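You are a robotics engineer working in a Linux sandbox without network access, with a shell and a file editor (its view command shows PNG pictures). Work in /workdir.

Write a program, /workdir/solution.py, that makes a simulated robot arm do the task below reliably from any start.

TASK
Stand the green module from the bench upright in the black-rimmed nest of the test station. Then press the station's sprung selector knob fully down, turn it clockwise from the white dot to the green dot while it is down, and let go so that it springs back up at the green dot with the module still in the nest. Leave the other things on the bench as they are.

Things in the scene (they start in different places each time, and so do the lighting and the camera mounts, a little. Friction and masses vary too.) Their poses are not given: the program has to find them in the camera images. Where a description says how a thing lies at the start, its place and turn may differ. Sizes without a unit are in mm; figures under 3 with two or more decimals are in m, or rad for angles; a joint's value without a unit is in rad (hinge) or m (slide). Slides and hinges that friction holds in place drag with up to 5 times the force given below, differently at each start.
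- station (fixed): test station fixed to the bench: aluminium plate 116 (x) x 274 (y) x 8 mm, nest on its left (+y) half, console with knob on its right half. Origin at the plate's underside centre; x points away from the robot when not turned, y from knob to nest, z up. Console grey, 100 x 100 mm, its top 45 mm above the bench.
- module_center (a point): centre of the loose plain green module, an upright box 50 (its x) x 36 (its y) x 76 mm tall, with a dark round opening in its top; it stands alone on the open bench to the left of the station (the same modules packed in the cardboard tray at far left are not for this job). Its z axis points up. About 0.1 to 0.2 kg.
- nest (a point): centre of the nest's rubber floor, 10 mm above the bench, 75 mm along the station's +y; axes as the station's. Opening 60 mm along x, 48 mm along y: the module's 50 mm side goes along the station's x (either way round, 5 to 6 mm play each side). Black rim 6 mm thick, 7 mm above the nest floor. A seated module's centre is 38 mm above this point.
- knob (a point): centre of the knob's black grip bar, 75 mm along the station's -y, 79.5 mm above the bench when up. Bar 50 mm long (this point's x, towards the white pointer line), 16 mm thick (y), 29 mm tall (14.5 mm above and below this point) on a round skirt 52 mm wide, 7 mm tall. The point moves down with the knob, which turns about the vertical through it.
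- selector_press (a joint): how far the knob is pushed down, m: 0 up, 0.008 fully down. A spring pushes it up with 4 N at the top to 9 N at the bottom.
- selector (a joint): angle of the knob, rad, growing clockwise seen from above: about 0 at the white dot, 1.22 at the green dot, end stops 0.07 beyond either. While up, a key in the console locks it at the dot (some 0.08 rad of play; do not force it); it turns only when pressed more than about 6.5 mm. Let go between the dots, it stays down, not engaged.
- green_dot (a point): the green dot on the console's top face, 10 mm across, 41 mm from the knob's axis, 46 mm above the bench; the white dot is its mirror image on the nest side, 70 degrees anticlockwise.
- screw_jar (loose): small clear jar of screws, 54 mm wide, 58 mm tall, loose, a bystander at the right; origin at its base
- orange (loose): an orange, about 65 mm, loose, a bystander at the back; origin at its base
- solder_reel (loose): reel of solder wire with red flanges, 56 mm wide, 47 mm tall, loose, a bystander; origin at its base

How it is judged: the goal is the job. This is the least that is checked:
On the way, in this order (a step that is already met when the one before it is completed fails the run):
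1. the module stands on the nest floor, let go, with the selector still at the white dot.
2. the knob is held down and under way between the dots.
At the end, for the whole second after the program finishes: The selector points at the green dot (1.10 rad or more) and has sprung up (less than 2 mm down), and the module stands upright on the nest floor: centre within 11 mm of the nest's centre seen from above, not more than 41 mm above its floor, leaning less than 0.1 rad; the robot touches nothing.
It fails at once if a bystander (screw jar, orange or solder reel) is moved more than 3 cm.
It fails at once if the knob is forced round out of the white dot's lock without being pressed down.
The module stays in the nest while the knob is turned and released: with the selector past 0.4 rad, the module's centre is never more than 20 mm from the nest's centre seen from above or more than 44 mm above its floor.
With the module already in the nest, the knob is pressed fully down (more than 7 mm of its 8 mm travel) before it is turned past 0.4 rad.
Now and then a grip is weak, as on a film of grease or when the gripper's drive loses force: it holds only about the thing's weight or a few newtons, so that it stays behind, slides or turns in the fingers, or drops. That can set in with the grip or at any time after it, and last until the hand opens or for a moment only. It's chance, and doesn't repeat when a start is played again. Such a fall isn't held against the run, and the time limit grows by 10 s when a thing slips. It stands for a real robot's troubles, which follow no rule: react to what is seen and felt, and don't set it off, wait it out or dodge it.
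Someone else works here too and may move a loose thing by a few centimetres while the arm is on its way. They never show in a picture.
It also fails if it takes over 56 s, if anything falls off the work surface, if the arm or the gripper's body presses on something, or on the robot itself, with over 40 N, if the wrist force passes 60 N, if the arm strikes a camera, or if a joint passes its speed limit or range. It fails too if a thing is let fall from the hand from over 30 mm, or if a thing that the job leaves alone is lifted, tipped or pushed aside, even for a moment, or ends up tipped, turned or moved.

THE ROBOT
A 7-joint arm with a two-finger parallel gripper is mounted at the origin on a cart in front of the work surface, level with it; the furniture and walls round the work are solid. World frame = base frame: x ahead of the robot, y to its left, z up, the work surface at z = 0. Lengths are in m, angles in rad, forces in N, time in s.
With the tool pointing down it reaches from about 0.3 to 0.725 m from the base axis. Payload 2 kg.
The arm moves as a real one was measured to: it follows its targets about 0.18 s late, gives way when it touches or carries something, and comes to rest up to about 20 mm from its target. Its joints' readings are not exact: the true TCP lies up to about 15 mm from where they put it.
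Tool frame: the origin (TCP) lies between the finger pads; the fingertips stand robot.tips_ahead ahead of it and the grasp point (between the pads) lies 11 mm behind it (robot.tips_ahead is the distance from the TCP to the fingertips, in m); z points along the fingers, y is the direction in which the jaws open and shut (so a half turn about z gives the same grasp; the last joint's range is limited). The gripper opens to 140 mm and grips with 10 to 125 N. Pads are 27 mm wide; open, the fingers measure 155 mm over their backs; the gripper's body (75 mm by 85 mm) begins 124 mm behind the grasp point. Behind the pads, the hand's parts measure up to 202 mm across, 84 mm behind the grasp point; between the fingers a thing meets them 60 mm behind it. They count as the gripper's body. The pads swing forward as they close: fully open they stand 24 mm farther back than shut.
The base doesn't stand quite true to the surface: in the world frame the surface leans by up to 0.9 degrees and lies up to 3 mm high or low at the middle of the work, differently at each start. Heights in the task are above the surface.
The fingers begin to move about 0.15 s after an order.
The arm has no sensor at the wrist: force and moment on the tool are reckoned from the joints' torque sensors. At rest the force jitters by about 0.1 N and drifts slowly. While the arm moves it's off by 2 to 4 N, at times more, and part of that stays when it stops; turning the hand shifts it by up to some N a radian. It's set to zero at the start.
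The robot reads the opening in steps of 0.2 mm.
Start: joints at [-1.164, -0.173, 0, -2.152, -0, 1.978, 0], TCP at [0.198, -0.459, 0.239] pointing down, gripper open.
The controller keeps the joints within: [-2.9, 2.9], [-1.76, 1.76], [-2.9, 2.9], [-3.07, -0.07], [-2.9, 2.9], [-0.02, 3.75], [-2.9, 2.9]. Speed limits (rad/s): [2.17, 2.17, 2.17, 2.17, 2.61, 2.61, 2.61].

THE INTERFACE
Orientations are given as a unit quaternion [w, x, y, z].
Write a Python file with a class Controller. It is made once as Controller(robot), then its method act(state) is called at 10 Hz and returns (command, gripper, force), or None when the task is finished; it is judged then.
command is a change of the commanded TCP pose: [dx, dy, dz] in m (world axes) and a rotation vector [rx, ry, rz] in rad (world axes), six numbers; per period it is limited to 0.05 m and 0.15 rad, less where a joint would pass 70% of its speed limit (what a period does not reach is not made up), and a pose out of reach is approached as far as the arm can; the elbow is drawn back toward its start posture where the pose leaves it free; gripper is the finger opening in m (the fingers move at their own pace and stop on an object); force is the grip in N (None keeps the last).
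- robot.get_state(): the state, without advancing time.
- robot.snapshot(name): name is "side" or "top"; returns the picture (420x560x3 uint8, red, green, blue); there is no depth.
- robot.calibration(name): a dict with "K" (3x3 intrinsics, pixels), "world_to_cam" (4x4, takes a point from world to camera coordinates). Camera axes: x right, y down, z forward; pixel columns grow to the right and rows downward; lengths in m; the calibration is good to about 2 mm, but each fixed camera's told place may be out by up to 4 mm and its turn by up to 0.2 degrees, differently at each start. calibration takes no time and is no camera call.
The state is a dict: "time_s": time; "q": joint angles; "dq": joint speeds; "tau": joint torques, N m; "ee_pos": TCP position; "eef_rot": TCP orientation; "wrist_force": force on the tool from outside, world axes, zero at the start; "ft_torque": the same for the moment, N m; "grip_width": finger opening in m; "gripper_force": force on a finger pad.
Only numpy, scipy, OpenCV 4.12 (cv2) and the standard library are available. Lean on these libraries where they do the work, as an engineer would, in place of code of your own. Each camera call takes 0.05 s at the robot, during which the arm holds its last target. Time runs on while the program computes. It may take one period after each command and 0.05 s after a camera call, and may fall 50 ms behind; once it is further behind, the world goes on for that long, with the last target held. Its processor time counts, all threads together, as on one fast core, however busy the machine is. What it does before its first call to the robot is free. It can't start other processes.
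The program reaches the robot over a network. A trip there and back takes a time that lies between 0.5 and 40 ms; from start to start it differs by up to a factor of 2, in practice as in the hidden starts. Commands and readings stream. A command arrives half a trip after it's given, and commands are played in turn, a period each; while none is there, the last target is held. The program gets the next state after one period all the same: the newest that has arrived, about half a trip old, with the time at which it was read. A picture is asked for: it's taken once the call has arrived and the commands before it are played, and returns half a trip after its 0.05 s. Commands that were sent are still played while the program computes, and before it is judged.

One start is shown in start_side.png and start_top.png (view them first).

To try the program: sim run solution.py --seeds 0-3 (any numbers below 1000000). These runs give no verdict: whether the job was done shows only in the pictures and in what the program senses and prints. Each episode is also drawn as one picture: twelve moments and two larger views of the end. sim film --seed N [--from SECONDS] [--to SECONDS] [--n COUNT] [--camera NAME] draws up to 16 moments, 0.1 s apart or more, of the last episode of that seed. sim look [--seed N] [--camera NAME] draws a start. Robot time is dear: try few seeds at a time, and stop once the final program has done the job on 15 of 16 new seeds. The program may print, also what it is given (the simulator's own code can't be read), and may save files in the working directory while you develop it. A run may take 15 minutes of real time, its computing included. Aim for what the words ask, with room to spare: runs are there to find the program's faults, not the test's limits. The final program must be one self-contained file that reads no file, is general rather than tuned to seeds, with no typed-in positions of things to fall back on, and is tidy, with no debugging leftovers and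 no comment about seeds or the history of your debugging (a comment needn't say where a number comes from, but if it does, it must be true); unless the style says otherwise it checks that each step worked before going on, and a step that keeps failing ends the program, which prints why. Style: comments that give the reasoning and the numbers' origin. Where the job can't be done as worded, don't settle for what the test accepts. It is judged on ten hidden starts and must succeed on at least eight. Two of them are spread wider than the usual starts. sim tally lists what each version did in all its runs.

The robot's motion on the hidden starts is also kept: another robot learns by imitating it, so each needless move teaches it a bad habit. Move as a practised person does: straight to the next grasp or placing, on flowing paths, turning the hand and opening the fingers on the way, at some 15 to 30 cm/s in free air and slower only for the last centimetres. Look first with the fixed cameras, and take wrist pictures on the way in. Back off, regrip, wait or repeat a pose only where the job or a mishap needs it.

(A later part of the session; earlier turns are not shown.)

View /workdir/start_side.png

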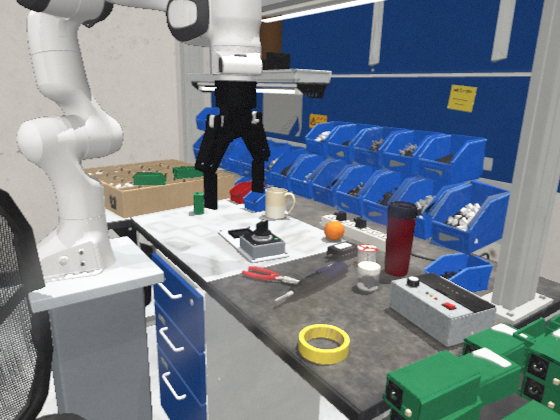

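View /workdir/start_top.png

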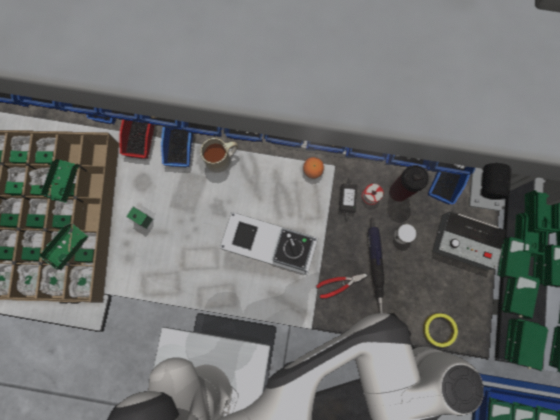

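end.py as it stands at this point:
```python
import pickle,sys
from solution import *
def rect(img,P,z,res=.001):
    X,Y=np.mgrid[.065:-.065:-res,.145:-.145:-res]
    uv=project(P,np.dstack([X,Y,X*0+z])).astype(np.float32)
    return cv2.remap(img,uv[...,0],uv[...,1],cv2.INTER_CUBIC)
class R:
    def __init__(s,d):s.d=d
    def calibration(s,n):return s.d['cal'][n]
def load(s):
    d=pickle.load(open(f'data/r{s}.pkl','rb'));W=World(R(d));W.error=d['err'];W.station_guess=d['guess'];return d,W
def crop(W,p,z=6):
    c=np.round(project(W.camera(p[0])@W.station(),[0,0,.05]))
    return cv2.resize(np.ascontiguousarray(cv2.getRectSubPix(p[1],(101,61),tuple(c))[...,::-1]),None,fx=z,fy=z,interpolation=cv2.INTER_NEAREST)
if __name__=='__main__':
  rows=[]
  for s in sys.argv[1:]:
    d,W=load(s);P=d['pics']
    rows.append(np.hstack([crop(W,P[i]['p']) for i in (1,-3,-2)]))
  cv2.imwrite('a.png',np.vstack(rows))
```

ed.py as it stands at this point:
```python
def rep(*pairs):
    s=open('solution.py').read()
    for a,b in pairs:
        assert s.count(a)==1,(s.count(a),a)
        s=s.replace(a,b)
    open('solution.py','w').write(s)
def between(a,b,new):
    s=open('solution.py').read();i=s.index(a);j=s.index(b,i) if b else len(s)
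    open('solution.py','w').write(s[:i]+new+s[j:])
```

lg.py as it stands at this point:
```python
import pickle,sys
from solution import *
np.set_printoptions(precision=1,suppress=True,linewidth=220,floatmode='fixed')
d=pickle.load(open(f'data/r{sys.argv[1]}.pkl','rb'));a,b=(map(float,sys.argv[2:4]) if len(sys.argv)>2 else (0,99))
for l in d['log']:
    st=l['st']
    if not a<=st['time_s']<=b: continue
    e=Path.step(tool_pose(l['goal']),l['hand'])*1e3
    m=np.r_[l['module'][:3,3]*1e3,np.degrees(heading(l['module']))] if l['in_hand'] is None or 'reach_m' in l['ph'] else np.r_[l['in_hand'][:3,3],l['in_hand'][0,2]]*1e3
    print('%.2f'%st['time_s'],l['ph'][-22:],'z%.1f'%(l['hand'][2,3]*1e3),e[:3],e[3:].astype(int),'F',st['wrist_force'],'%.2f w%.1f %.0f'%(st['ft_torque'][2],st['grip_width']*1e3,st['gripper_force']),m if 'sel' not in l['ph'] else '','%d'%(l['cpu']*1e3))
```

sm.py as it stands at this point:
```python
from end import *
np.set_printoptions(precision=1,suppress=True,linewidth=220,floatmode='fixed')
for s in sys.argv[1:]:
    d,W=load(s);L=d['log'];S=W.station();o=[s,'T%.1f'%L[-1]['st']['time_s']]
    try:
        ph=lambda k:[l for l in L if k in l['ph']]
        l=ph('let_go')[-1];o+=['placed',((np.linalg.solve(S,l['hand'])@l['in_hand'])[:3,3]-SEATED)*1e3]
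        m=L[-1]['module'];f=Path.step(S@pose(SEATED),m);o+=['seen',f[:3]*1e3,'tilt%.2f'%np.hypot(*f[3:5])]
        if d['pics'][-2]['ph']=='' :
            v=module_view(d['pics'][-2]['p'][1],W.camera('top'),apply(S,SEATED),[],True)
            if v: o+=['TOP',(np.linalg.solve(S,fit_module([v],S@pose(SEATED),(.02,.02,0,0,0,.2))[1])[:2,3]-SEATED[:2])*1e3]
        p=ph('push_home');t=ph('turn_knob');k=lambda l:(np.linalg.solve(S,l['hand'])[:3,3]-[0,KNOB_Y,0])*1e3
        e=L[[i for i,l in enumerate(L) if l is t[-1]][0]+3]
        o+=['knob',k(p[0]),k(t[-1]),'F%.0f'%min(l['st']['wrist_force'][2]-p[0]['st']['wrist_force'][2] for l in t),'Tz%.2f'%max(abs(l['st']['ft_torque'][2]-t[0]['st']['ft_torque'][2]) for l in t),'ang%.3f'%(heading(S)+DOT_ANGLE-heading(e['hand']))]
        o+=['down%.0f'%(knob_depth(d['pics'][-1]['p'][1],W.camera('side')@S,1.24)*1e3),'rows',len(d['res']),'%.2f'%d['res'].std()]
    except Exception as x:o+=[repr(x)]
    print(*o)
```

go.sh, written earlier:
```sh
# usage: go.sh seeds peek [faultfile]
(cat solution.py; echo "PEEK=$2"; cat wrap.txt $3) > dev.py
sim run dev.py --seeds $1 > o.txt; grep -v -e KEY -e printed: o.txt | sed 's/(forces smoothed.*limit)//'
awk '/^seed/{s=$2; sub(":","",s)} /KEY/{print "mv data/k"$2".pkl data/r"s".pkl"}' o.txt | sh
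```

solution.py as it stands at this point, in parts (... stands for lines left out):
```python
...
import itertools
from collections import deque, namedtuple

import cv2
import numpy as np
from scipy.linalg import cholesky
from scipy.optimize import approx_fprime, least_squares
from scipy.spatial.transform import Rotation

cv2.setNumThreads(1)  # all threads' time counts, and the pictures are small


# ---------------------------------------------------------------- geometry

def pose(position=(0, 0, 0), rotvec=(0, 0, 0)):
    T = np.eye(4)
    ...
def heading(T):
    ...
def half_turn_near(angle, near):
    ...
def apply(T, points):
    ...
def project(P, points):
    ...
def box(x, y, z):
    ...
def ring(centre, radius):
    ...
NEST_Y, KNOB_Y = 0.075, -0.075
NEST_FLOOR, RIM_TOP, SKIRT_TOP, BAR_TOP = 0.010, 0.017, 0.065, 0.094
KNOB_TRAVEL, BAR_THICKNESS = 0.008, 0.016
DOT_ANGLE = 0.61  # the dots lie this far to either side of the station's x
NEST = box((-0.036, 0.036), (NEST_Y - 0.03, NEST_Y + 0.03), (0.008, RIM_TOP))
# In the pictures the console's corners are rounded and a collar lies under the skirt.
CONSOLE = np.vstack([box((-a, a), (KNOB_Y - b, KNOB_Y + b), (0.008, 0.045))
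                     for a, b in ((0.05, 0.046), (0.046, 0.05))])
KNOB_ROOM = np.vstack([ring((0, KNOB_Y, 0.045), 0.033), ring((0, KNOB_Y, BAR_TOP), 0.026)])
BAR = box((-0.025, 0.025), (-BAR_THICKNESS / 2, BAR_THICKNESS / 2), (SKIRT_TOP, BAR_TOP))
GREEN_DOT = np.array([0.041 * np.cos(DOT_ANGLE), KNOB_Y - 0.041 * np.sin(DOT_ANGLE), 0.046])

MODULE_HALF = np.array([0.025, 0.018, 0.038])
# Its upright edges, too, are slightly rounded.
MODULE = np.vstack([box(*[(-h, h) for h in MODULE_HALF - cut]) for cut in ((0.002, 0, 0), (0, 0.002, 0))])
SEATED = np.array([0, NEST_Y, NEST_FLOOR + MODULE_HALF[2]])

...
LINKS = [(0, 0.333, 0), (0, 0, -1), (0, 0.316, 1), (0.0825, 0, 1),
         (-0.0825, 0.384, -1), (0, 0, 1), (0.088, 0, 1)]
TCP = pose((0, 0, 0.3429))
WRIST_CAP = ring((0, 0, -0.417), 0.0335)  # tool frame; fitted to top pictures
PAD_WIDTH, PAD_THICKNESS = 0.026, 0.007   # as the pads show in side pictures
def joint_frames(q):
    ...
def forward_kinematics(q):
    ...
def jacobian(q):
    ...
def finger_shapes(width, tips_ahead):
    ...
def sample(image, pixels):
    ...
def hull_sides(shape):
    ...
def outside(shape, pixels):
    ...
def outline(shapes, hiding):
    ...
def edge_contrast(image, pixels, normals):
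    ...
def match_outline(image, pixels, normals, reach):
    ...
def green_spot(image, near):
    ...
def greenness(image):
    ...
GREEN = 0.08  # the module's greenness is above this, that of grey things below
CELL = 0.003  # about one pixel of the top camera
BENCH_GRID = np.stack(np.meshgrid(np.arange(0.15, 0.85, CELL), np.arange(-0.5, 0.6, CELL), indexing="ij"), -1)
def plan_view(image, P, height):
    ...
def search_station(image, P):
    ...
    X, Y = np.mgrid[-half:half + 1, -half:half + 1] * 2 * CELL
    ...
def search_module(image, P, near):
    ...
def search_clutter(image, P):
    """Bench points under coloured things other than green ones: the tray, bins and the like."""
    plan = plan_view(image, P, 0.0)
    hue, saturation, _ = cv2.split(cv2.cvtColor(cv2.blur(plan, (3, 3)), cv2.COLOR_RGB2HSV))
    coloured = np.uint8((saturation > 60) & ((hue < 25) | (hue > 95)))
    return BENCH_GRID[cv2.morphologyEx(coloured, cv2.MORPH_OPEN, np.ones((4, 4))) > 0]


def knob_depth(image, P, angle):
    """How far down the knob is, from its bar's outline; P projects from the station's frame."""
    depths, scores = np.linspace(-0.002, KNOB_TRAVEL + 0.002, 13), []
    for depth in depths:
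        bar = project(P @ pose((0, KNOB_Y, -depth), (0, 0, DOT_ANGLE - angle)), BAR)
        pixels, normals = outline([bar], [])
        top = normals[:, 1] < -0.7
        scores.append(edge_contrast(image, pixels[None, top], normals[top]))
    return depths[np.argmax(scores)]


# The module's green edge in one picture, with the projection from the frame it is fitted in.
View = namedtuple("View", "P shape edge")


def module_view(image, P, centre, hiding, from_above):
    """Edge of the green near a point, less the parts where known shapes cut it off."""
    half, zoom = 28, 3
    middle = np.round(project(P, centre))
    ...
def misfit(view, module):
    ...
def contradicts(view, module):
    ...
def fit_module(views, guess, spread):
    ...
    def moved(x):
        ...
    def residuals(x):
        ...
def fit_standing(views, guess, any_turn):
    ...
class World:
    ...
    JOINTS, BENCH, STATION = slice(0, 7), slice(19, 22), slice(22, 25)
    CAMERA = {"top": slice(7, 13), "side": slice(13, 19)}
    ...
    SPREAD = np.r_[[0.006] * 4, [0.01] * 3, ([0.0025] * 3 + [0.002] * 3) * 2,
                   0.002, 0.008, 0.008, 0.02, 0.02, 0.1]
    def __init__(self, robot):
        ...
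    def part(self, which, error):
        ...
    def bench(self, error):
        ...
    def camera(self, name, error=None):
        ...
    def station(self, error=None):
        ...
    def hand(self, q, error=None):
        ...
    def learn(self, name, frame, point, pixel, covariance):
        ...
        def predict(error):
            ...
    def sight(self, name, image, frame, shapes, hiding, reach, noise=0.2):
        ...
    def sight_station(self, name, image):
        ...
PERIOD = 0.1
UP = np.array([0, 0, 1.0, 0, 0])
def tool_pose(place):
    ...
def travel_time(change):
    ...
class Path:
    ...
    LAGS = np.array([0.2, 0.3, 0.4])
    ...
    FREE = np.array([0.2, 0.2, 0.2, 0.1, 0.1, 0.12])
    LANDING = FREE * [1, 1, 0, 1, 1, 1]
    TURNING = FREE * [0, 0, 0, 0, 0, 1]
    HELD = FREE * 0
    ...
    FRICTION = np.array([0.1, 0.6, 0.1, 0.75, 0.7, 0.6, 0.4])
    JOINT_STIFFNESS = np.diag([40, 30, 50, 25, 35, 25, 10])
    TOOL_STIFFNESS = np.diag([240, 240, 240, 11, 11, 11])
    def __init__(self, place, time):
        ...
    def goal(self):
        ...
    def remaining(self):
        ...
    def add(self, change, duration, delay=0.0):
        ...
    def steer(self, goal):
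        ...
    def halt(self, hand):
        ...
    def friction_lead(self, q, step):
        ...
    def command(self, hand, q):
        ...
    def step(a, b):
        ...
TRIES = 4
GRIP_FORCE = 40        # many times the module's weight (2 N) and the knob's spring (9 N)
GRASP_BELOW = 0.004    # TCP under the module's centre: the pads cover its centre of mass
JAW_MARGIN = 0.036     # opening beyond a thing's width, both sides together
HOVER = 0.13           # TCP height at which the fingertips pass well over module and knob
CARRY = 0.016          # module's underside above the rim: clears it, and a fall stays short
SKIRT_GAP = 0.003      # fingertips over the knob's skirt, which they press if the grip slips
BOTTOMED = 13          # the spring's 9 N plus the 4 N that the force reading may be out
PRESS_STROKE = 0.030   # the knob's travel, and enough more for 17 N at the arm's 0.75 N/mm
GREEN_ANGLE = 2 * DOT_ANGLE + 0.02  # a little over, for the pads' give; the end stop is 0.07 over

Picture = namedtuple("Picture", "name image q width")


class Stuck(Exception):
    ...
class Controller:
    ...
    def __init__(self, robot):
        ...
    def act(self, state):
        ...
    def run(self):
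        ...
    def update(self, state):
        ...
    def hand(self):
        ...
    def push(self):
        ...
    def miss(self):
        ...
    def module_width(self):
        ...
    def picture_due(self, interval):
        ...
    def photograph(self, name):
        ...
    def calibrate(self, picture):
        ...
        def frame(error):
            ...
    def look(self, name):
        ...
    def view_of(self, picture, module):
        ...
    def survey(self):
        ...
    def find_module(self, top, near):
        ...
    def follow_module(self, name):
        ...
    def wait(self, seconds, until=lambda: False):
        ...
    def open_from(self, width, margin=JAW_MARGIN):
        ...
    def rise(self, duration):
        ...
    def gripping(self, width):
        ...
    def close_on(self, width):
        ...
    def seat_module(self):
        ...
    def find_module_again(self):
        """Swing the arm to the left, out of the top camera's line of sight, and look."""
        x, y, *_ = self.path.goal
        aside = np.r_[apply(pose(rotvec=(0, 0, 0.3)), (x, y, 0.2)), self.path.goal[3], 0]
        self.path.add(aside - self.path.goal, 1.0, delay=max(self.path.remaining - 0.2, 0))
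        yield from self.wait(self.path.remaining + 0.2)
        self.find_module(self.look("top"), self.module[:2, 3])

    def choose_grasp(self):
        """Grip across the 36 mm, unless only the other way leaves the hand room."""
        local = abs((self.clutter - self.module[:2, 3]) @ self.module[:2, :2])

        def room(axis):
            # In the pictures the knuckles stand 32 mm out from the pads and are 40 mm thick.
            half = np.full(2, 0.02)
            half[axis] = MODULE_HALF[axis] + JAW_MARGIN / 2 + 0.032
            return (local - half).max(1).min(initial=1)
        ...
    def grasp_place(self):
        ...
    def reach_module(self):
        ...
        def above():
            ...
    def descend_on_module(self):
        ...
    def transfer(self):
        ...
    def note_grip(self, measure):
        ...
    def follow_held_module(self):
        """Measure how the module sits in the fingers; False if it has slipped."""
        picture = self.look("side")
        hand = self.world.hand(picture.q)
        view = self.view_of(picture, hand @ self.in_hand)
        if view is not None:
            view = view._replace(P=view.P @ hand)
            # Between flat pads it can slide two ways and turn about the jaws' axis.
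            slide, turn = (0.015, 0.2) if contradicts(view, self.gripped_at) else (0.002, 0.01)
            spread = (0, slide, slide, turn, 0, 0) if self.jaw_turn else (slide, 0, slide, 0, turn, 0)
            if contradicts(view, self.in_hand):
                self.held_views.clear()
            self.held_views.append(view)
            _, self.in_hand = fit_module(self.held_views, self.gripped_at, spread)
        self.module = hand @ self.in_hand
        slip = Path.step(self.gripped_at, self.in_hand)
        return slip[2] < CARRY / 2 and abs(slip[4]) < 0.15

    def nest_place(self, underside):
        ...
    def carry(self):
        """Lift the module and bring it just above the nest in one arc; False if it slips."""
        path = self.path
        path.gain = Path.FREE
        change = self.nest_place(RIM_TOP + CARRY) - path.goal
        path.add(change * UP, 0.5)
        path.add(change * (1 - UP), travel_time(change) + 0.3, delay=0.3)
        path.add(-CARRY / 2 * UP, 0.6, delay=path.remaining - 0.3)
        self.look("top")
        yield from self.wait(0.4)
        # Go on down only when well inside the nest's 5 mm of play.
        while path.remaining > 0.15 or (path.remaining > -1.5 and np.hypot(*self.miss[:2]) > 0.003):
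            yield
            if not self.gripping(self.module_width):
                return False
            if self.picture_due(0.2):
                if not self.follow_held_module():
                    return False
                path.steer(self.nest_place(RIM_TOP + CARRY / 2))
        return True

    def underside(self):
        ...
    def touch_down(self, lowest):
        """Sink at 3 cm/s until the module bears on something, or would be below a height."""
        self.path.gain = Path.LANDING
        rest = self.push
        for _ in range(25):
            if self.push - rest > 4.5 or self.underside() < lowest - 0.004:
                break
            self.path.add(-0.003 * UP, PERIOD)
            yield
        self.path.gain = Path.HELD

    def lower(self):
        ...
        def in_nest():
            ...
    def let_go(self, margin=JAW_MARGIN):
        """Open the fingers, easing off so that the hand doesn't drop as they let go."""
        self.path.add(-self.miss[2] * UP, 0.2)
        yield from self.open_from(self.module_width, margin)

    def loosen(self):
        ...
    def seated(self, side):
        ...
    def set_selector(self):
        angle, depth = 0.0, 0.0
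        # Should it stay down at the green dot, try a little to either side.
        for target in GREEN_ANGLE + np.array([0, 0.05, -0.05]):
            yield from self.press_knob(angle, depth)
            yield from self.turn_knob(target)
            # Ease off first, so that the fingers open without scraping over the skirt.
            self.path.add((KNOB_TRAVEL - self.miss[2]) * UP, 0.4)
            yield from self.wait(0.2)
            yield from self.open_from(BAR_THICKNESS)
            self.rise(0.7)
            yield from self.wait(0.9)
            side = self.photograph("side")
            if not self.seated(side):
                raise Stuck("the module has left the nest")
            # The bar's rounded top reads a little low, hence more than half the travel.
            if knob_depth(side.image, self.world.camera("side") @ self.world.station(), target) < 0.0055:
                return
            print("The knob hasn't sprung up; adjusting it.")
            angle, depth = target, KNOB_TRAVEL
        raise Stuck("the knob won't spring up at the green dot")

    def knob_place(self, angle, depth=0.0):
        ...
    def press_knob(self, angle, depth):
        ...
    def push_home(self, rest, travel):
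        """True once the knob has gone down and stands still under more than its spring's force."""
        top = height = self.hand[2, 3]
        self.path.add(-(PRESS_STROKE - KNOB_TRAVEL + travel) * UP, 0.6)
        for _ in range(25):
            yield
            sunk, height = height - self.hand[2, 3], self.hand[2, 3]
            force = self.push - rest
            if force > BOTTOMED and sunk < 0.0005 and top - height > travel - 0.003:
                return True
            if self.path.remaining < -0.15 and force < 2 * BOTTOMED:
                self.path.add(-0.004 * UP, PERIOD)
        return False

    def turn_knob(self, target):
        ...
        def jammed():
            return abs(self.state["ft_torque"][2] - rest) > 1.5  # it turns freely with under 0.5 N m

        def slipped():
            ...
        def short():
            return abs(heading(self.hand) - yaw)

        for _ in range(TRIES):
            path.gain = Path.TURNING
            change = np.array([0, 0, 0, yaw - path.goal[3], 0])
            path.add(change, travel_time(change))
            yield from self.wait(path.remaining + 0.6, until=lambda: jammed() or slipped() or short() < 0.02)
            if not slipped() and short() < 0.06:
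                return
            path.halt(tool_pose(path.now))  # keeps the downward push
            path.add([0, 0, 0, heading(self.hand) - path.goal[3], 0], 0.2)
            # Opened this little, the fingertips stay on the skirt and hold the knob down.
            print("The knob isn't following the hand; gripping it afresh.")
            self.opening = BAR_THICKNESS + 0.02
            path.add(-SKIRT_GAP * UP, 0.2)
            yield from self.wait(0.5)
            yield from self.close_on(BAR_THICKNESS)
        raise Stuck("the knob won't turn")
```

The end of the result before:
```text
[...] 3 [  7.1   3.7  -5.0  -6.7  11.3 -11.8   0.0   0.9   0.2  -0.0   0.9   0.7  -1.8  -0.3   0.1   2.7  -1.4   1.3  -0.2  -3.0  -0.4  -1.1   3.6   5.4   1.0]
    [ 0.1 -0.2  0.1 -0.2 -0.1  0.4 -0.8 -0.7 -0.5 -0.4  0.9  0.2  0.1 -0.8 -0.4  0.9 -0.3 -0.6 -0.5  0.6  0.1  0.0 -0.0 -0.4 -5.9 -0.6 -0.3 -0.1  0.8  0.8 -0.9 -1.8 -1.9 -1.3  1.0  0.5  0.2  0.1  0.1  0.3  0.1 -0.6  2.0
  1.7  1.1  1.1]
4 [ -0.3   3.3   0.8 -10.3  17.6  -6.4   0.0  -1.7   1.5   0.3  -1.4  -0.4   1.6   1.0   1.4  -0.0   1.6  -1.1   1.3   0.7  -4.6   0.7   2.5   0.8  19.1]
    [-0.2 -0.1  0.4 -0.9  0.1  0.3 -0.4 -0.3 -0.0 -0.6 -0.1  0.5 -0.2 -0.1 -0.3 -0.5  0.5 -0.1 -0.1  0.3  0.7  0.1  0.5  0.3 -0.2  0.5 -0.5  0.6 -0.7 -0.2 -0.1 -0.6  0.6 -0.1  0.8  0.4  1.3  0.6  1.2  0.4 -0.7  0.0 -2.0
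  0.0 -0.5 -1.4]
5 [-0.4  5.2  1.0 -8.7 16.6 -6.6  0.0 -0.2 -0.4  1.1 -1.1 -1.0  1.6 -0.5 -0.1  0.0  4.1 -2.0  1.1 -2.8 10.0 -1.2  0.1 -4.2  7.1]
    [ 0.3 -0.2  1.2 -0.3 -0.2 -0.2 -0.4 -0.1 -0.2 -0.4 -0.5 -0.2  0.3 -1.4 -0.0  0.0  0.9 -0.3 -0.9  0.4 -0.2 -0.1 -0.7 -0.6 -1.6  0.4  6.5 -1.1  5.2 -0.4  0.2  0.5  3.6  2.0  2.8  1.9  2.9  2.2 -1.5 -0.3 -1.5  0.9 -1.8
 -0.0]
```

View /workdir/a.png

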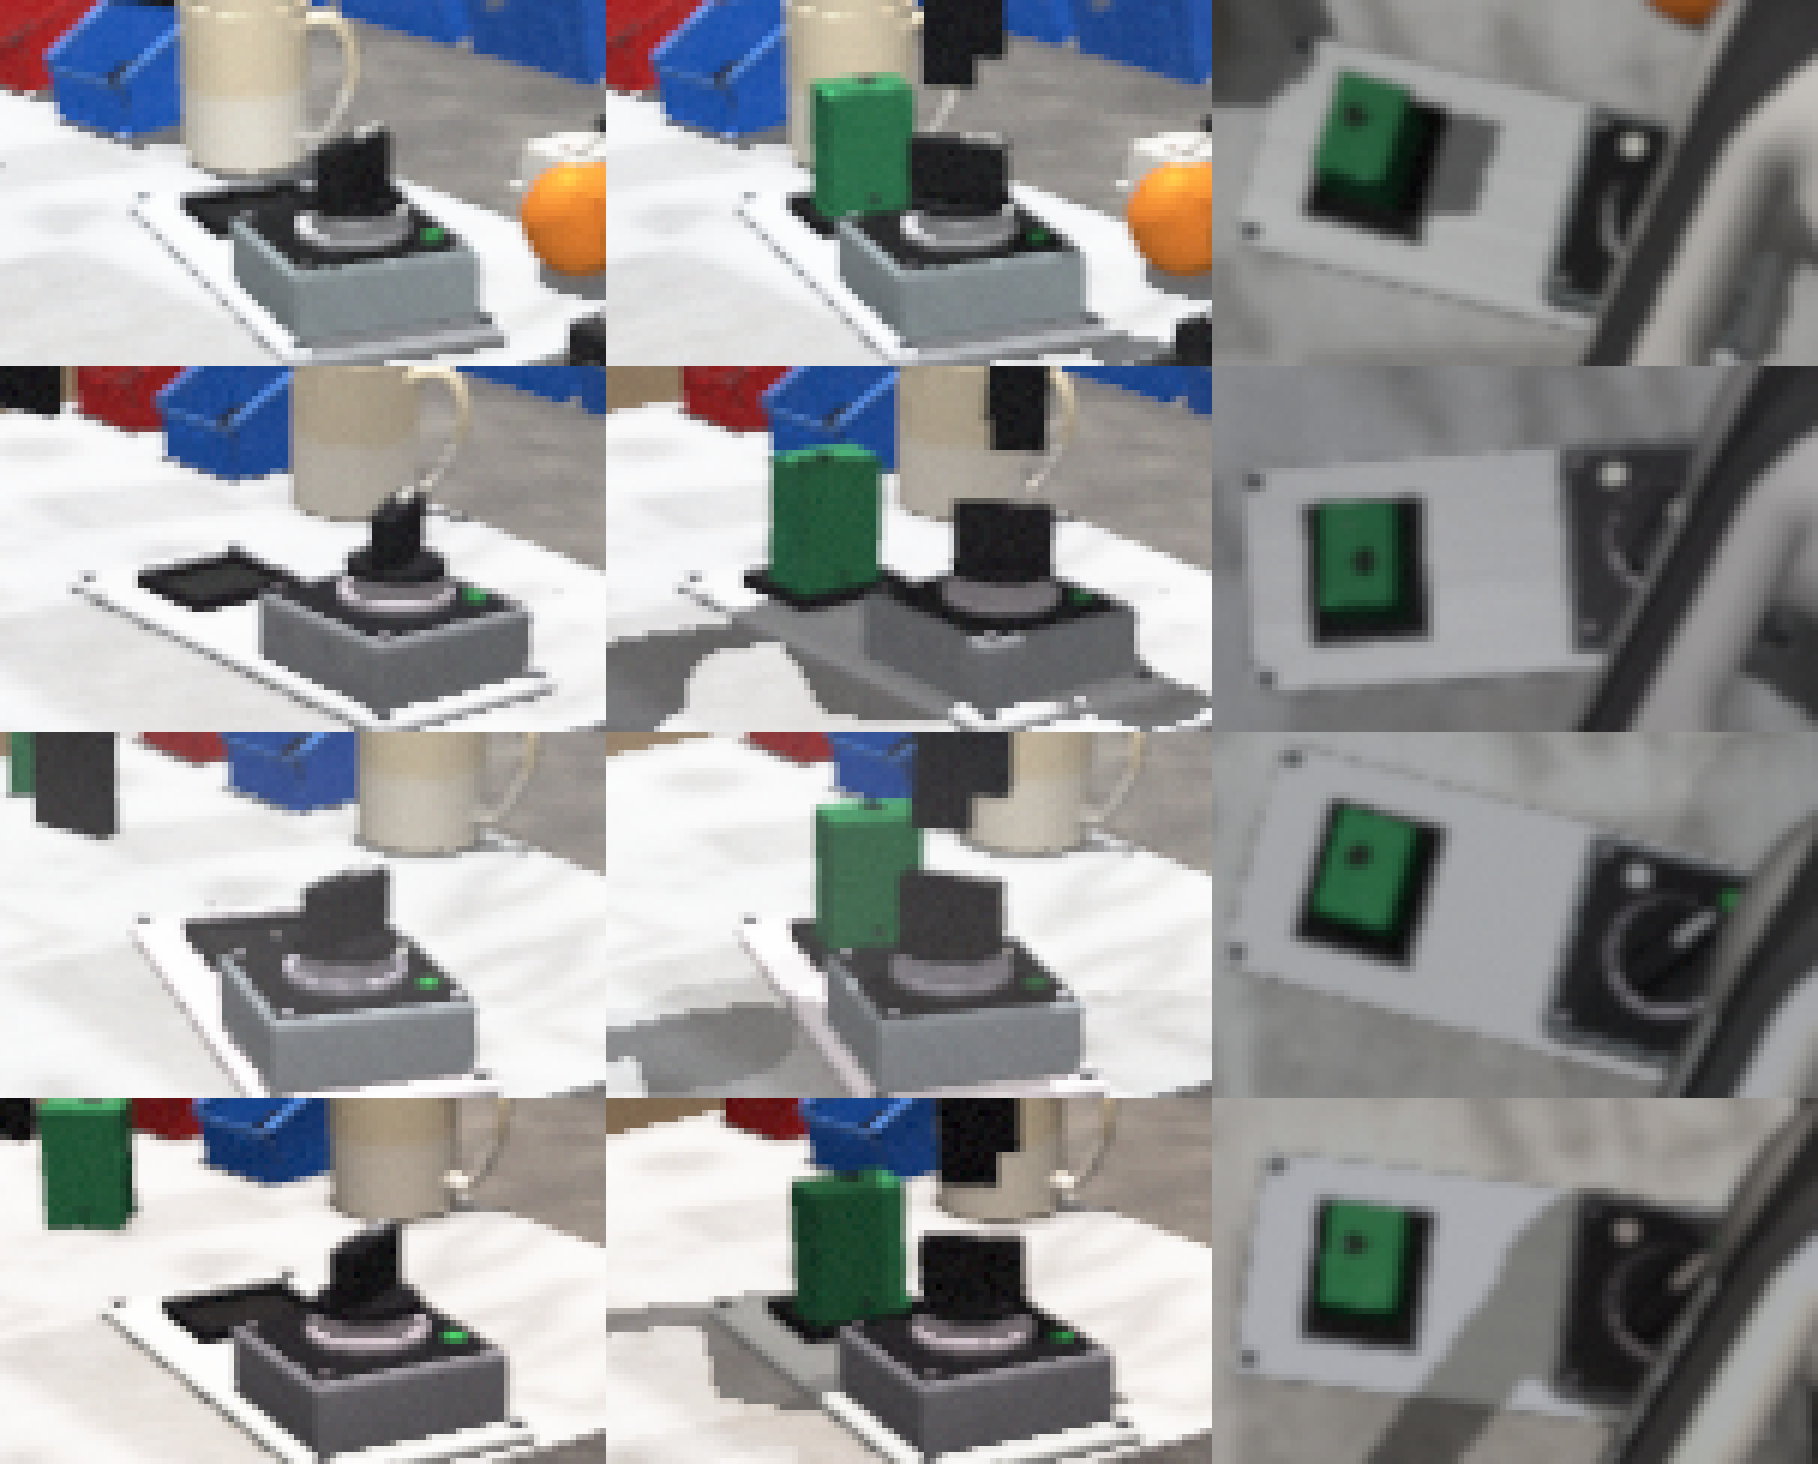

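```bash
cd /workdir; cat > rp.py <<'E'
from end import *
import solution as S
np.set_printoptions(precision=1,suppress=True,linewidth=220,floatmode='fixed')
R.tips_ahead=.008
def replay(d,skip=lambda p:False,v=False):
    c=Controller(R(d));W=c.world;W.station_guess=d['guess'];P=d['pics'];L=d['log']
    for p in P[:2]:W.sight_station(*p['p'][:2])
    for p in P[1:]:
        if p['t']>1 and not any(k in p['ph'] for k in('reach','carry','transfer')):break
        if skip(p):continue
        c.state=dict(grip_width=min(L,key=lambda l:abs(l['st']['time_s']-p['t']))['st']['grip_width']);n=len(W.rows);c.calibrate(Picture(*p['p']));p['n']=n if len(W.rows)>n else None
    if v:
        r=np.array(W.rows)@W.error-W.values
        print(' '.join('%s%.1f%s'%(p['p'][0][0]+('H' if p['p'][3]<.05 else ''),p['t'],r[p['n']:p['n']+2] if p['n'] else '--') for p in P if 'n' in p))
    K=[l for l in L if .013<l['st']['grip_width']<.016 and l['hand'][2,3]<.071]
    H=np.array([np.linalg.solve(W.station(),W.hand(l['st']['q'])) for l in K]);n=H[:,:2,1];o=H[:,:2,3]-[0,KNOB_Y]
    return np.r_[np.linalg.lstsq(n,(n*o).sum(1))[0]]*1e3,W
if __name__=='__main__':
  D=[load(s)[0] for s in sys.argv[1:]]
  def ev(name,**k):
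    E=np.array([replay(d,**k)[0] for d in D]);print(name,E.ravel(),'mean',E.mean(0),'rms %.2f'%np.sqrt((E**2).sum(1).mean()))
  ev('base',v=True)
  sk=lambda p:p['p'][0]=='side' and p['p'][3]<.05
  ev('nohold',skip=sk)
  b=World.SPREAD.copy()
  for j in ([.006]*4+[.02]*3,[.01]*4+[.015]*3,[.003]*3+[.008,.015,.015,.01]):
    World.SPREAD=np.r_[j,b[7:]];ev(str(j),skip=sk)
  World.SPREAD=b
  for h in(.413,.421): S.WRIST_CAP=ring((0,0,-h),.0335);ev(h,skip=sk)
E
python3 rp.py 0 1 2 3 4 5
```

```text
s0.1[-0.1 -0.3] s0.6-- t1.1-- s1.5[-0.1 -0.4] t2.0[ 0.1 -0.1] s2.5[-0.0 -0.4] t3.0[ 0.1 -0.4] s3.4[-0.3  0.5] t4.0[0.1 0.6] s4.2[-0.1 -0.0] sH5.9-- sH6.3-- tH6.7[-0.4  0.2] sH7.0-- sH7.4[4.1 1.4] tH7.8--
s0.1[ 0.1 -0.2] s0.6-- t1.1-- s1.5[-0.4  0.4] t2.0[ 0.1 -0.1] s2.5[-0.2 -0.8] t2.9[ 0.2 -0.1] s3.4[-0.4 -0.8] t4.2-- s4.3[ 0.1 -1.0] sH6.1[-0.3 -0.8] sH6.5[-10.8 -12.8] tH6.8[-0.2  0.2] sH7.2[0.6 1.4] sH7.6[0.5 1.0] tH7.9[-0.2  0.2] sH8.3[0.6 1.2] sH8.7[0.5 0.9]
s0.1[-0.1 -1.0] s0.6-- t1.1-- s1.5[ 0.0 -0.2] t2.0[-0.8 -0.6] s2.5[-0.3 -0.5] t2.9[0.5 0.6] s3.4[-1.0 -0.5] t3.5[0.1 0.3] t3.9-- t4.4-- s4.6[-0.8 -0.0] tH5.7-- sH6.3[-0.2  0.1] sH6.6[0.8 1.0] sH6.8-- sH7.1-- sH7.4-- sH7.7[1.8 1.8] sH7.9[3.3 2.0]
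s0.1[-0.0 -0.7] s0.6-- t1.1-- s1.6[-0.5  1.0] t2.1[-0.2  0.1] s2.5[-0.0  0.8] t3.0[2.3 0.2] s3.5[ 0.3 -0.3] t3.6[-2.1 -0.5] t4.1-- t4.7-- s4.8[-0.4 -0.3] s5.0[0.7 0.6] tH6.1-- sH6.7[-1.1 -1.9] sH6.9[-2.0 -1.4] sH7.2-- sH7.5-- sH7.8-- sH8.1[1.2 0.6] sH8.3[0.5 0.2] sH8.6[0.5 0.5]
s0.1[-0.2 -0.0] s0.6-- t1.1-- s1.5[-0.4 -0.7] t2.0[ 0.1 -0.4] s2.5[-0.1  0.1] t2.9[0.0 0.3] s3.4[0.4 0.1] t3.9-- s4.3[-0.3  0.6] t4.8-- s5.0[-0.5  0.7] tH6.1-- sH6.7-- sH7.0-- sH7.2-- sH7.5-- sH7.8[-0.8 -0.2] sH8.0[-0.3 -0.7] sH8.3[ 0.3 -0.2] sH8.6[0.5 0.3] sH8.8[0.9 0.4] sH9.1[0.8 0.3]
s0.1[ 0.3 -1.1] s0.6-- t1.1-- s1.6[-0.5 -0.1] t2.1[ 0.0 -0.2] s2.5[-1.8  0.3] t3.0[-0.3  0.4] s3.5[-1.6 -0.7] t4.2-- s4.4[-2.7  0.4] tH5.4-- sH6.0[ 5.4 -1.0] sH6.3[ 4.1 -0.4] sH6.6[-1.0  0.5] sH6.8-- sH7.1[2.2 1.9] sH7.4[1.4 1.8] sH7.7-- sH7.9[1.4 2.1] sH8.2--
base [ 1.5  1.4 -0.1  0.2 -0.6 -1.2  0.3  0.2  0.9  2.9 -0.4  3.0] mean [0.3 1.1] rms 2.02
nohold [ 1.8  1.0  0.0 -0.3  0.1 -2.1  0.8 -0.6  1.7  2.1  1.1  0.8] mean [0.9 0.1] rms 1.76
[0.006, 0.006, 0.006, 0.006, 0.02, 0.02, 0.02] [ 1.7  1.5  0.1 -0.1  0.1 -1.7  0.9 -0.3  1.8  2.7  1.2  1.4] mean [1.0 0.6] rms 1.96
[0.01, 0.01, 0.01, 0.01, 0.015, 0.015, 0.015] [ 1.7  1.6  0.1 -0.0 -0.1 -1.9  0.8 -0.3  1.7  2.8  1.1  1.4] mean [0.9 0.6] rms 1.98
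[0.003, 0.003, 0.003, 0.008, 0.015, 0.015, 0.01] [ 1.7  1.3  0.2 -0.1  0.4 -1.7  1.1 -0.2  1.8  2.8  1.3  1.2] mean [1.1 0.6] rms 1.97
0.413 [ 2.1  1.3  0.3 -0.4  0.3 -1.9  1.0 -0.7  1.9  1.5  1.3  0.6] mean [1.2 0.1] rms 1.80
0.421 [ 1.4  0.5 -0.3 -0.3 -0.2 -2.4  0.6 -0.5  1.5  2.6  0.8  0.7] mean [0.6 0.1] rms 1.79
```

```bash
cd /workdir; python3 - <<'E'
from ed import *
between('def knob_depth',"# The module's green edge in one",'''def knob_depth(image, P, angle):
    """How far down the knob is, from its bar's top edge; P projects from the station's frame."""
    P = P @ pose((0, KNOB_Y, 0), (0, 0, DOT_ANGLE - angle))
    # Seen from above its level, the bar's skyline is the top edge of its far face.
    far = np.sign(P[2, 1]) * BAR_THICKNESS / 2
    x, depth = np.meshgrid(np.linspace(-0.015, 0.015, 11), np.arange(0.018, -0.004, -0.0005))
    points = np.dstack([x, np.full(x.shape, far), BAR_TOP - depth])
    level = sample(np.float32(np.maximum.reduce(cv2.split(image))), project(P, points)).mean(1)
    # Going up from inside the black bar, find the first clear rise in brightness.
    rise = level[4:] - level[:-4]
    return depth[2 + find_peaks(np.r_[rise, -np.inf], height=0.5 * rise.max(), distance=8)[0][0], 0]


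''')
rep(('from scipy.spatial','from scipy.signal import find_peaks\nfrom scipy.spatial'),
('''BAR = box((-0.025, 0.025), (-BAR_THICKNESS / 2, BAR_THICKNESS / 2), (SKIRT_TOP, BAR_TOP))
''',''))
E
python3 - <<'E'
from end import *
np.set_printoptions(precision=0,suppress=True,linewidth=220)
for s in range(6):
    d,W=load(s);P=W.camera('side')@W.station()
    for p in d['pics'][-3::2]:
        Q=P@pose((0, KNOB_Y, 0), (0, 0, DOT_ANGLE - 1.24));x,z=np.meshgrid(np.linspace(-0.015, 0.015, 11), np.arange(0.016, -0.0061, -0.001))
        print(s,round(knob_depth(p['p'][1],P,1.24)*1e3,1),sample(np.float32(p['p'][1].max(2)),project(Q,np.dstack([x,0*x+.008,BAR_TOP-z]))).mean(1))
E
```

```text
0 2.0 [ 32.  31.  31.  31.  31.  32.  32.  33.  34.  38.  42.  50.  62.  77.  97. 116. 134. 151. 159. 166. 164. 163. 162.]
0 2.5 [ 33.  34.  33.  32.  31.  32.  33.  35.  37.  44.  51.  62.  76.  92. 111. 126. 139. 151. 158. 164. 162. 161. 160.]
1 0.5 [ 33.  33.  32.  32.  32.  32.  32.  32.  33.  35.  37.  43.  52.  66.  82.  99. 118. 134. 146. 153. 156. 157. 158.]
1 0.5 [ 34.  34.  34.  34.  34.  35.  36.  38.  41.  45.  51.  61.  73.  87. 101. 116. 133. 145. 153. 155. 156. 158. 159.]
2 3.5 [ 34.  34.  34.  34.  33.  33.  33.  36.  40.  46.  57.  70.  86. 103. 119. 135. 149. 154. 157. 153. 152. 152. 152.]
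2 3.5 [ 33.  33.  32.  33.  34.  35.  35.  37.  42.  47.  57.  71.  86. 103. 119. 136. 150. 155. 158. 154. 153. 152. 152.]
3 2.5 [ 33.  33.  33.  33.  33.  33.  34.  34.  35.  38.  42.  46.  64.  84. 104. 125. 142. 160. 165. 165. 166. 167. 169.]
3 6.5 [ 35.  35.  35.  35.  35.  36.  41.  46.  52.  65.  80.  96. 108. 121. 134. 149. 157. 165. 165. 166. 167. 168. 170.]
4 1.0 [ 62.  62.  62.  61.  61.  61.  61.  61.  61.  62.  64.  69.  83. 105. 132. 164. 194. 221. 237. 244. 247. 247. 247.]
4 1.5 [ 63.  63.  63.  63.  62.  62.  62.  63.  64.  68.  72.  80.  97. 121. 148. 177. 205. 228. 240. 245. 247. 247. 247.]
5 2.0 [ 21.  21.  21.  21.  21.  20.  20.  21.  22.  23.  30.  43.  58.  92. 129. 165. 191. 212. 229. 217. 198. 176. 167.]
5 2.0 [ 23.  23.  22.  21.  21.  21.  22.  23.  24.  25.  33.  47.  62.  97. 134. 170. 195. 214. 230. 218. 199. 177. 168.]
```

```bash
cd /workdir; python3 - <<'E'
from end import *
cv2.imwrite('a.png',np.vstack([np.hstack([crop(W,d['pics'][i]['p'],8) for i in(-3,-1)]) for d,W in map(load,(2,3))]))
E
for s in 2 3 4; do python3 lg.py $s | tail -14 | head -10| cut -c1-110; done
```

View /workdir/a.png

```text
14.62 set_selector/wait z67.7 [ 1.6 -4.2 -8.0] [-8 22  8] F [-2.6  0.2  9.5] 0.04 w14.4 43  1
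14.72 set_selector/wait z67.7 [ 1.6 -4.2 -8.0] [-8 22  2] F [-2.2 -0.2  9.0] 0.07 w14.4 43  0
14.82 elector/open_from/wait z67.9 [ 1.6 -4.2 -7.8] [-8 22  0] F [-2.8 -0.5  7.3] 0.06 w14.4 43  0
14.92 elector/open_from/wait z69.7 [ 1.8 -4.3 -6.1] [-7 24 -2] F [-2.9 -0.7  5.5] 0.07 w14.4 43  0
15.02 set_selector/wait z74.1 [  0.7  -4.4 -55.9] [-5 30 -4] F [-1.7 -0.2  5.2] -0.14 w20.3 4  0
15.12 set_selector/wait z78.3 [  1.3  -4.2 -51.7] [-3 32 -6] F [-1.0  0.9 -0.3] -0.10 w45.0 0  0
15.22 set_selector/wait z79.8 [  2.8  -3.1 -50.2] [-3 29 -5] F [-0.8  0.6 -0.2] -0.09 w52.0 0  0
15.32 set_selector/wait z80.8 [  3.4  -2.0 -49.2] [-3 28 -3] F [-0.7  0.8 -0.8] -0.09 w52.0 0  1
15.42 set_selector/wait z84.5 [  3.0  -0.6 -45.5] [-1 28 -3] F [ 0.5  0.7 -0.8] -0.02 w52.0 0  0
15.52 set_selector/wait z93.0 [  3.2   0.8 -37.0] [ 1 29 -3] F [-0.5  1.4  0.4] -0.12 w52.0 0  1
14.95 set_selector/wait z65.1 [ 2.2  0.9 -8.0] [-4 22 16] F [-6.5 -0.1  7.4] -0.02 w14.4 45  1
15.05 set_selector/wait z65.1 [ 2.2  0.9 -8.0] [-4 22  2] F [-7.2 -0.9  7.0] -0.05 w14.4 45  0
15.15 elector/open_from/wait z65.2 [ 2.3  0.9 -7.9] [-4 22 -2] F [-6.6 -1.0  5.4] -0.04 w14.4 45  0
15.25 elector/open_from/wait z66.4 [ 2.4  0.9 -6.8] [-3 24 -5] F [-6.7 -1.8  5.3] -0.05 w14.4 45  0
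15.35 set_selector/wait z70.1 [  1.9   0.7 -59.9] [-1 29 -7] F [-5.2 -3.7  0.5] -0.02 w18.3 2  0
15.45 set_selector/wait z74.6 [  2.0  -1.0 -55.4] [ -2  32 -10] F [-1.4 -2.2 -2.5] -0.11 w42.9 0  0
15.55 set_selector/wait z76.3 [  3.5  -0.2 -53.7] [-2 30 -8] F [-1.3 -1.5 -3.6] -0.07 w52.0 0  0
15.65 set_selector/wait z76.8 [  4.0   1.1 -53.2] [-2 29 -6] F [-0.4 -1.2 -3.0] -0.05 w52.0 0  0
15.75 set_selector/wait z80.2 [  3.7   2.2 -49.8] [ 0 30 -5] F [ 1.0 -1.0 -3.7] -0.00 w52.0 0  0
15.85 set_selector/wait z88.7 [  4.0   2.9 -41.3] [ 2 31 -5] F [ 0.5 -1.5 -3.3] -0.01 w52.0 0  0
15.59 set_selector/wait z66.9 [ 1.8  1.7 -8.0] [ 5 19 10] F [-2.1  2.6 13.0] -0.01 w14.4 44  0
15.69 set_selector/wait z66.9 [ 1.8  1.7 -8.0] [ 5 19  5] F [-2.4  2.8 13.2] -0.01 w14.4 44  0
15.79 elector/open_from/wait z67.0 [ 1.7  1.7 -7.9] [ 5 19  2] F [-1.5  2.6 10.3] -0.03 w14.4 44  0
15.89 elector/open_from/wait z67.8 [ 1.8  1.7 -7.1] [ 6 21  1] F [-1.0  2.3  7.9] -0.01 w14.4 44  0
15.99 set_selector/wait z71.2 [  1.3   1.8 -58.8] [ 8 27  0] F [-1.4 -1.5  4.1] -0.14 w20.3 3  0
16.09 set_selector/wait z75.5 [  0.3  -0.7 -54.5] [10 31 -6] F [ 2.0  0.1 -0.1] -0.10 w45.0 0  0
16.19 set_selector/wait z77.3 [  1.6  -2.0 -52.7] [ 9 28 -7] F [ 0.3  0.5 -0.3] -0.05 w52.0 0  0
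16.29 set_selector/wait z78.2 [  2.0  -1.5 -51.8] [ 9 27 -6] F [ 0.1 -0.3 -1.4] 0.01 w52.0 0  1
16.39 set_selector/wait z82.1 [  2.3  -0.6 -47.9] [10 29 -4] F [ 0.7 -0.4 -1.2] 0.02 w52.0 0  0
16.49 set_selector/wait z90.8 [  3.2  -0.3 -39.2] [11 30 -3] F [1.6 0.3 0.5] -0.05 w52.0 0  0
```

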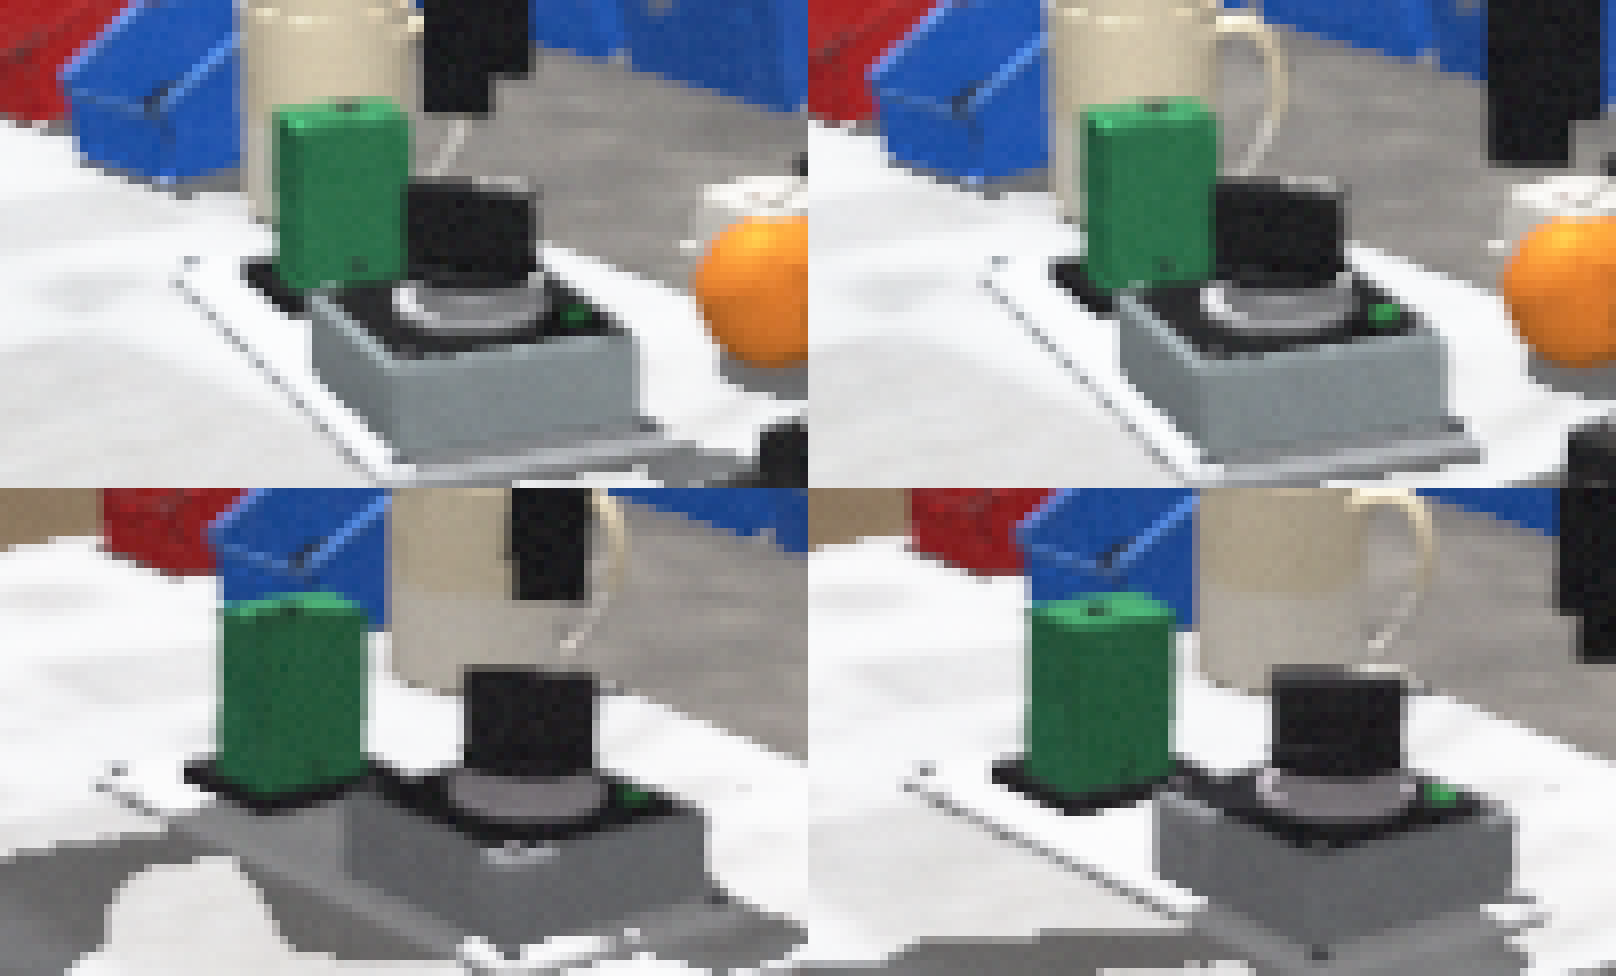

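```bash
cd /workdir; python3 - <<'E'
from ed import *
rep(('from scipy.signal import find_peaks\n',''),
('''    # Seen from above its level, the bar's skyline is the top edge of its far face.
''','''    # Seen from above its level, the bar's skyline is the top edge of its far face.
    # Only the tail half is used, as the white line breaks up the other.
'''),
('np.linspace(-0.015, 0.015, 11), np.arange(0.018,','np.linspace(-0.02, -0.003, 7), np.arange(0.016,'),
('''    # Going up from inside the black bar, find the first clear rise in brightness.
    rise = level[4:] - level[:-4]
    return depth[2 + find_peaks(np.r_[rise, -np.inf], height=0.5 * rise.max(), distance=8)[0][0], 0]
''','''    return depth[2 + np.argmax(level[4:] - level[:-4]), 0]
'''),
('reads a little low, hence more than half the travel','reads about 2 mm low when up, so 10 mm when down'),('target) < 0.0055','target) < 0.006'),
('''        picture = self.look("side")
        hand = self''','''        picture = self.photograph("side")  # no use for calibration: the module hides a finger
        hand = self'''),
('PRESS_STROKE = 0.030   # the knob\'s travel, and enough more for 17 N at the arm\'s 0.75 N/mm','PRESS_STROKE = 0.036   # the knob\'s travel, plus enough for 20 N at the measured 0.7 N/mm of the arm'),
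('travel) * UP, 0.6)','travel) * UP, 0.8)'),
('''        self.look("top")
        yield from self.wait(0.4)
        # Go on down only when well inside the nest's 5 mm of play.
        while path.remaining > 0.15 or (path.remaining > -1.5 and np.hypot(*self.miss[:2]) > 0.003):
            yield
            if not self.gripping(self.module_width):
                return False
            if self.picture_due(0.2):
                if not self.follow_held_module():
                    return False
''','''        yield from self.wait(0.5)
        cap_wanted = True
        while path.remaining > 0.1:
            yield
            if not self.gripping(self.module_width):
                return False
            if self.picture_due(0.2):
                if cap_wanted and path.remaining < 0.7:  # the calibration matters most near the nest
                    self.look("top")
                    cap_wanted = False
                elif not self.follow_held_module():
                    return False
'''),
('path.add(-CARRY / 2 * UP, 0.6, delay=path.remaining - 0.3)','path.add(-CARRY / 2 * UP, 0.6, delay=path.remaining - 0.25)'),
('''        for _ in range(25):
            if self.push - rest > 4.5 or self.underside() < lowest - 0.004:
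                break
            self.path.add(-0.003 * UP, PERIOD)
''','''        for period in range(45):
            height = self.underside()
            if self.push - rest > 4.5 or height < lowest - 0.004:
                break
            # Hold back, for a while, outside a funnel that narrows to half the nest's play at the rim.
            aligned = np.hypot(*self.miss[:2]) < 0.0025 + 0.25 * (height - RIM_TOP)
            if aligned or height < RIM_TOP or period > 15:
                self.path.add(-0.0025 * UP, PERIOD)
'''),('Sink at 3 cm/s','Sink at 2.5 cm/s'),
('''        self.path.add(-self.miss[2] * UP, 0.2)
''','''        self.path.add(-0.7 * self.miss[2] * UP, 0.2)
'''),
('''            self.path.add((KNOB_TRAVEL - self.miss[2]) * UP, 0.4)
            yield from self.wait(0.2)
''','''            self.path.add((KNOB_TRAVEL - self.miss[2]) * UP, 0.5)
            yield from self.wait(0.1)
'''),
('# Ease off first, so that the fingers open without scraping over the skirt.','# Ease off as the fingers open, so that they don\'t scrape over the skirt.'),
('> 1.5  # it turns freely with under 0.5 N m','> 2  # free turning reads under 1 N m'),
)
E
python3 - <<'E'
from end import *
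print([[round(knob_depth(p['p'][1],W.camera('side')@W.station(),1.24).item()*1e3,1) for p in d['pics'][-3::2]] for d,W in map(load,range(6))])
E
sh go.sh 6-11 12; python3 sm.py 6 7 8 9 10 11
```

```text
[[-0.5, -1.0], [0.5, 0.5], [-0.0, -0.0], [0.5, 0.5], [0.5, 0.5], [3.0, 3.0]]
seed 6: ran (21.82 s, 0.26 s of it while the program computed)
  peaks : {'wrist_N': 19.79, 'joint_speed': 0.54}
    The module has been moved; following it.
    The module has been moved; following it.
    Done: the module is in the nest and the selector is up at the green dot.
seed 7: ran (20.62 s, 0.25 s of it while the program computed)
  peaks : {'wrist_N': 20.64, 'joint_speed': 0.49}
    The module has been moved; following it.
    The module isn't where it was; aiming again.
    Done: the module is in the nest and the selector is up at the green dot.
seed 8: ran (20.3 s, 0.22 s of it while the program computed)
  peaks : {'wrist_N': 19.13, 'joint_speed': 0.49}; upsets: ['module was moved 16 mm at 3.5 s']
    The module isn't where it was; aiming again.
    Done: the module is in the nest and the selector is up at the green dot.
seed 9: ran (20.63 s, 0.18 s of it while the program computed)
  peaks : {'wrist_N': 22.39, 'joint_speed': 0.63}; upsets: ['module was moved 22 mm at 3.4 s']
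    The module isn't where it was; aiming again.
    Done: the module is in the nest and the selector is up at the green dot.
seed 10: ran (25.23 s, 0.2 s of it while the program computed)
  peaks : {'wrist_N': 21.62, 'joint_speed': 0.56}
    The module isn't where it was; aiming again.
    The module isn't where it was; aiming again.
    Done: the module is in the nest and the selector is up at the green dot.
seed 11: ran (19.67 s, 0.2 s of it while the program computed)
  peaks : {'wrist_N': 21.62, 'joint_speed': 0.62}
    Done: the module is in the nest and the selector is up at the green dot.
seed 6 drawn, picture: /workdir/pics/film_26_6.png
seed 7 drawn, picture: /workdir/pics/film_26_7.png
seed 8 drawn, picture: /workdir/pics/film_26_8.png
seed 9 drawn, picture: /workdir/pics/film_26_9.png
seed 10 drawn, picture: /workdir/pics/film_26_10.png
seed 11 drawn, picture: /workdir/pics/film_26_11.png
6 run
6 T19.1 placed [1.5 1.0 1.0] seen [-0.5  0.6 -0.4] tilt0.02 TOP [-0.3  2.4] knob [ 1.2 -1.2 75.0] [ 2.0 -3.9 66.5] F11 Tz0.41 ang1.241 down1 rows 44 0.65
7 T17.9 placed [ 1.6 -1.4  2.6] seen [ 2.3 -1.2 -0.2] tilt0.00 TOP [ 0.7 -2.5] knob [ 1.6 -0.5 75.2] [ 2.7 -3.0 66.8] F13 Tz0.24 ang1.238 down1 rows 48 0.44
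8 T17.6 placed [1.7 0.2 0.3] seen [ 1.1 -0.3  0.8] tilt0.03 TOP [ 0.8 -1.5] knob [ 2.5  2.0 74.9] [ 3.3 -0.8 66.4] F14 Tz0.16 ang1.241 down-0 rows 42 0.49
9 T18.0 placed [ 0.2 -0.2  0.6] seen [0.3 0.2 0.1] tilt0.03 TOP [-1.2 -1.5] knob [ 0.2  0.4 74.6] [ 0.8  3.4 66.2] F16 Tz0.34 ang1.238 down-2 rows 40 0.55
10 T22.6 placed [ 0.1 -1.4  1.1] seen [-0.4 -0.1 -1.9] tilt0.01 TOP [0.7 0.3] knob [ 2.0 -1.6 75.6] [ 3.0 -4.9 67.0] F18 Tz0.34 ang1.239 down-1 rows 58 0.94
11 T17.0 placed [ 0.2  1.4 -2.9] seen [-0.3  0.0 -1.3] tilt0.01 TOP [-1.1 -0.6] knob [ 2.7  1.8 77.4] [ 3.5  0.1 69.0] F19 Tz0.08 ang1.241 down-0 rows 32 0.95
```

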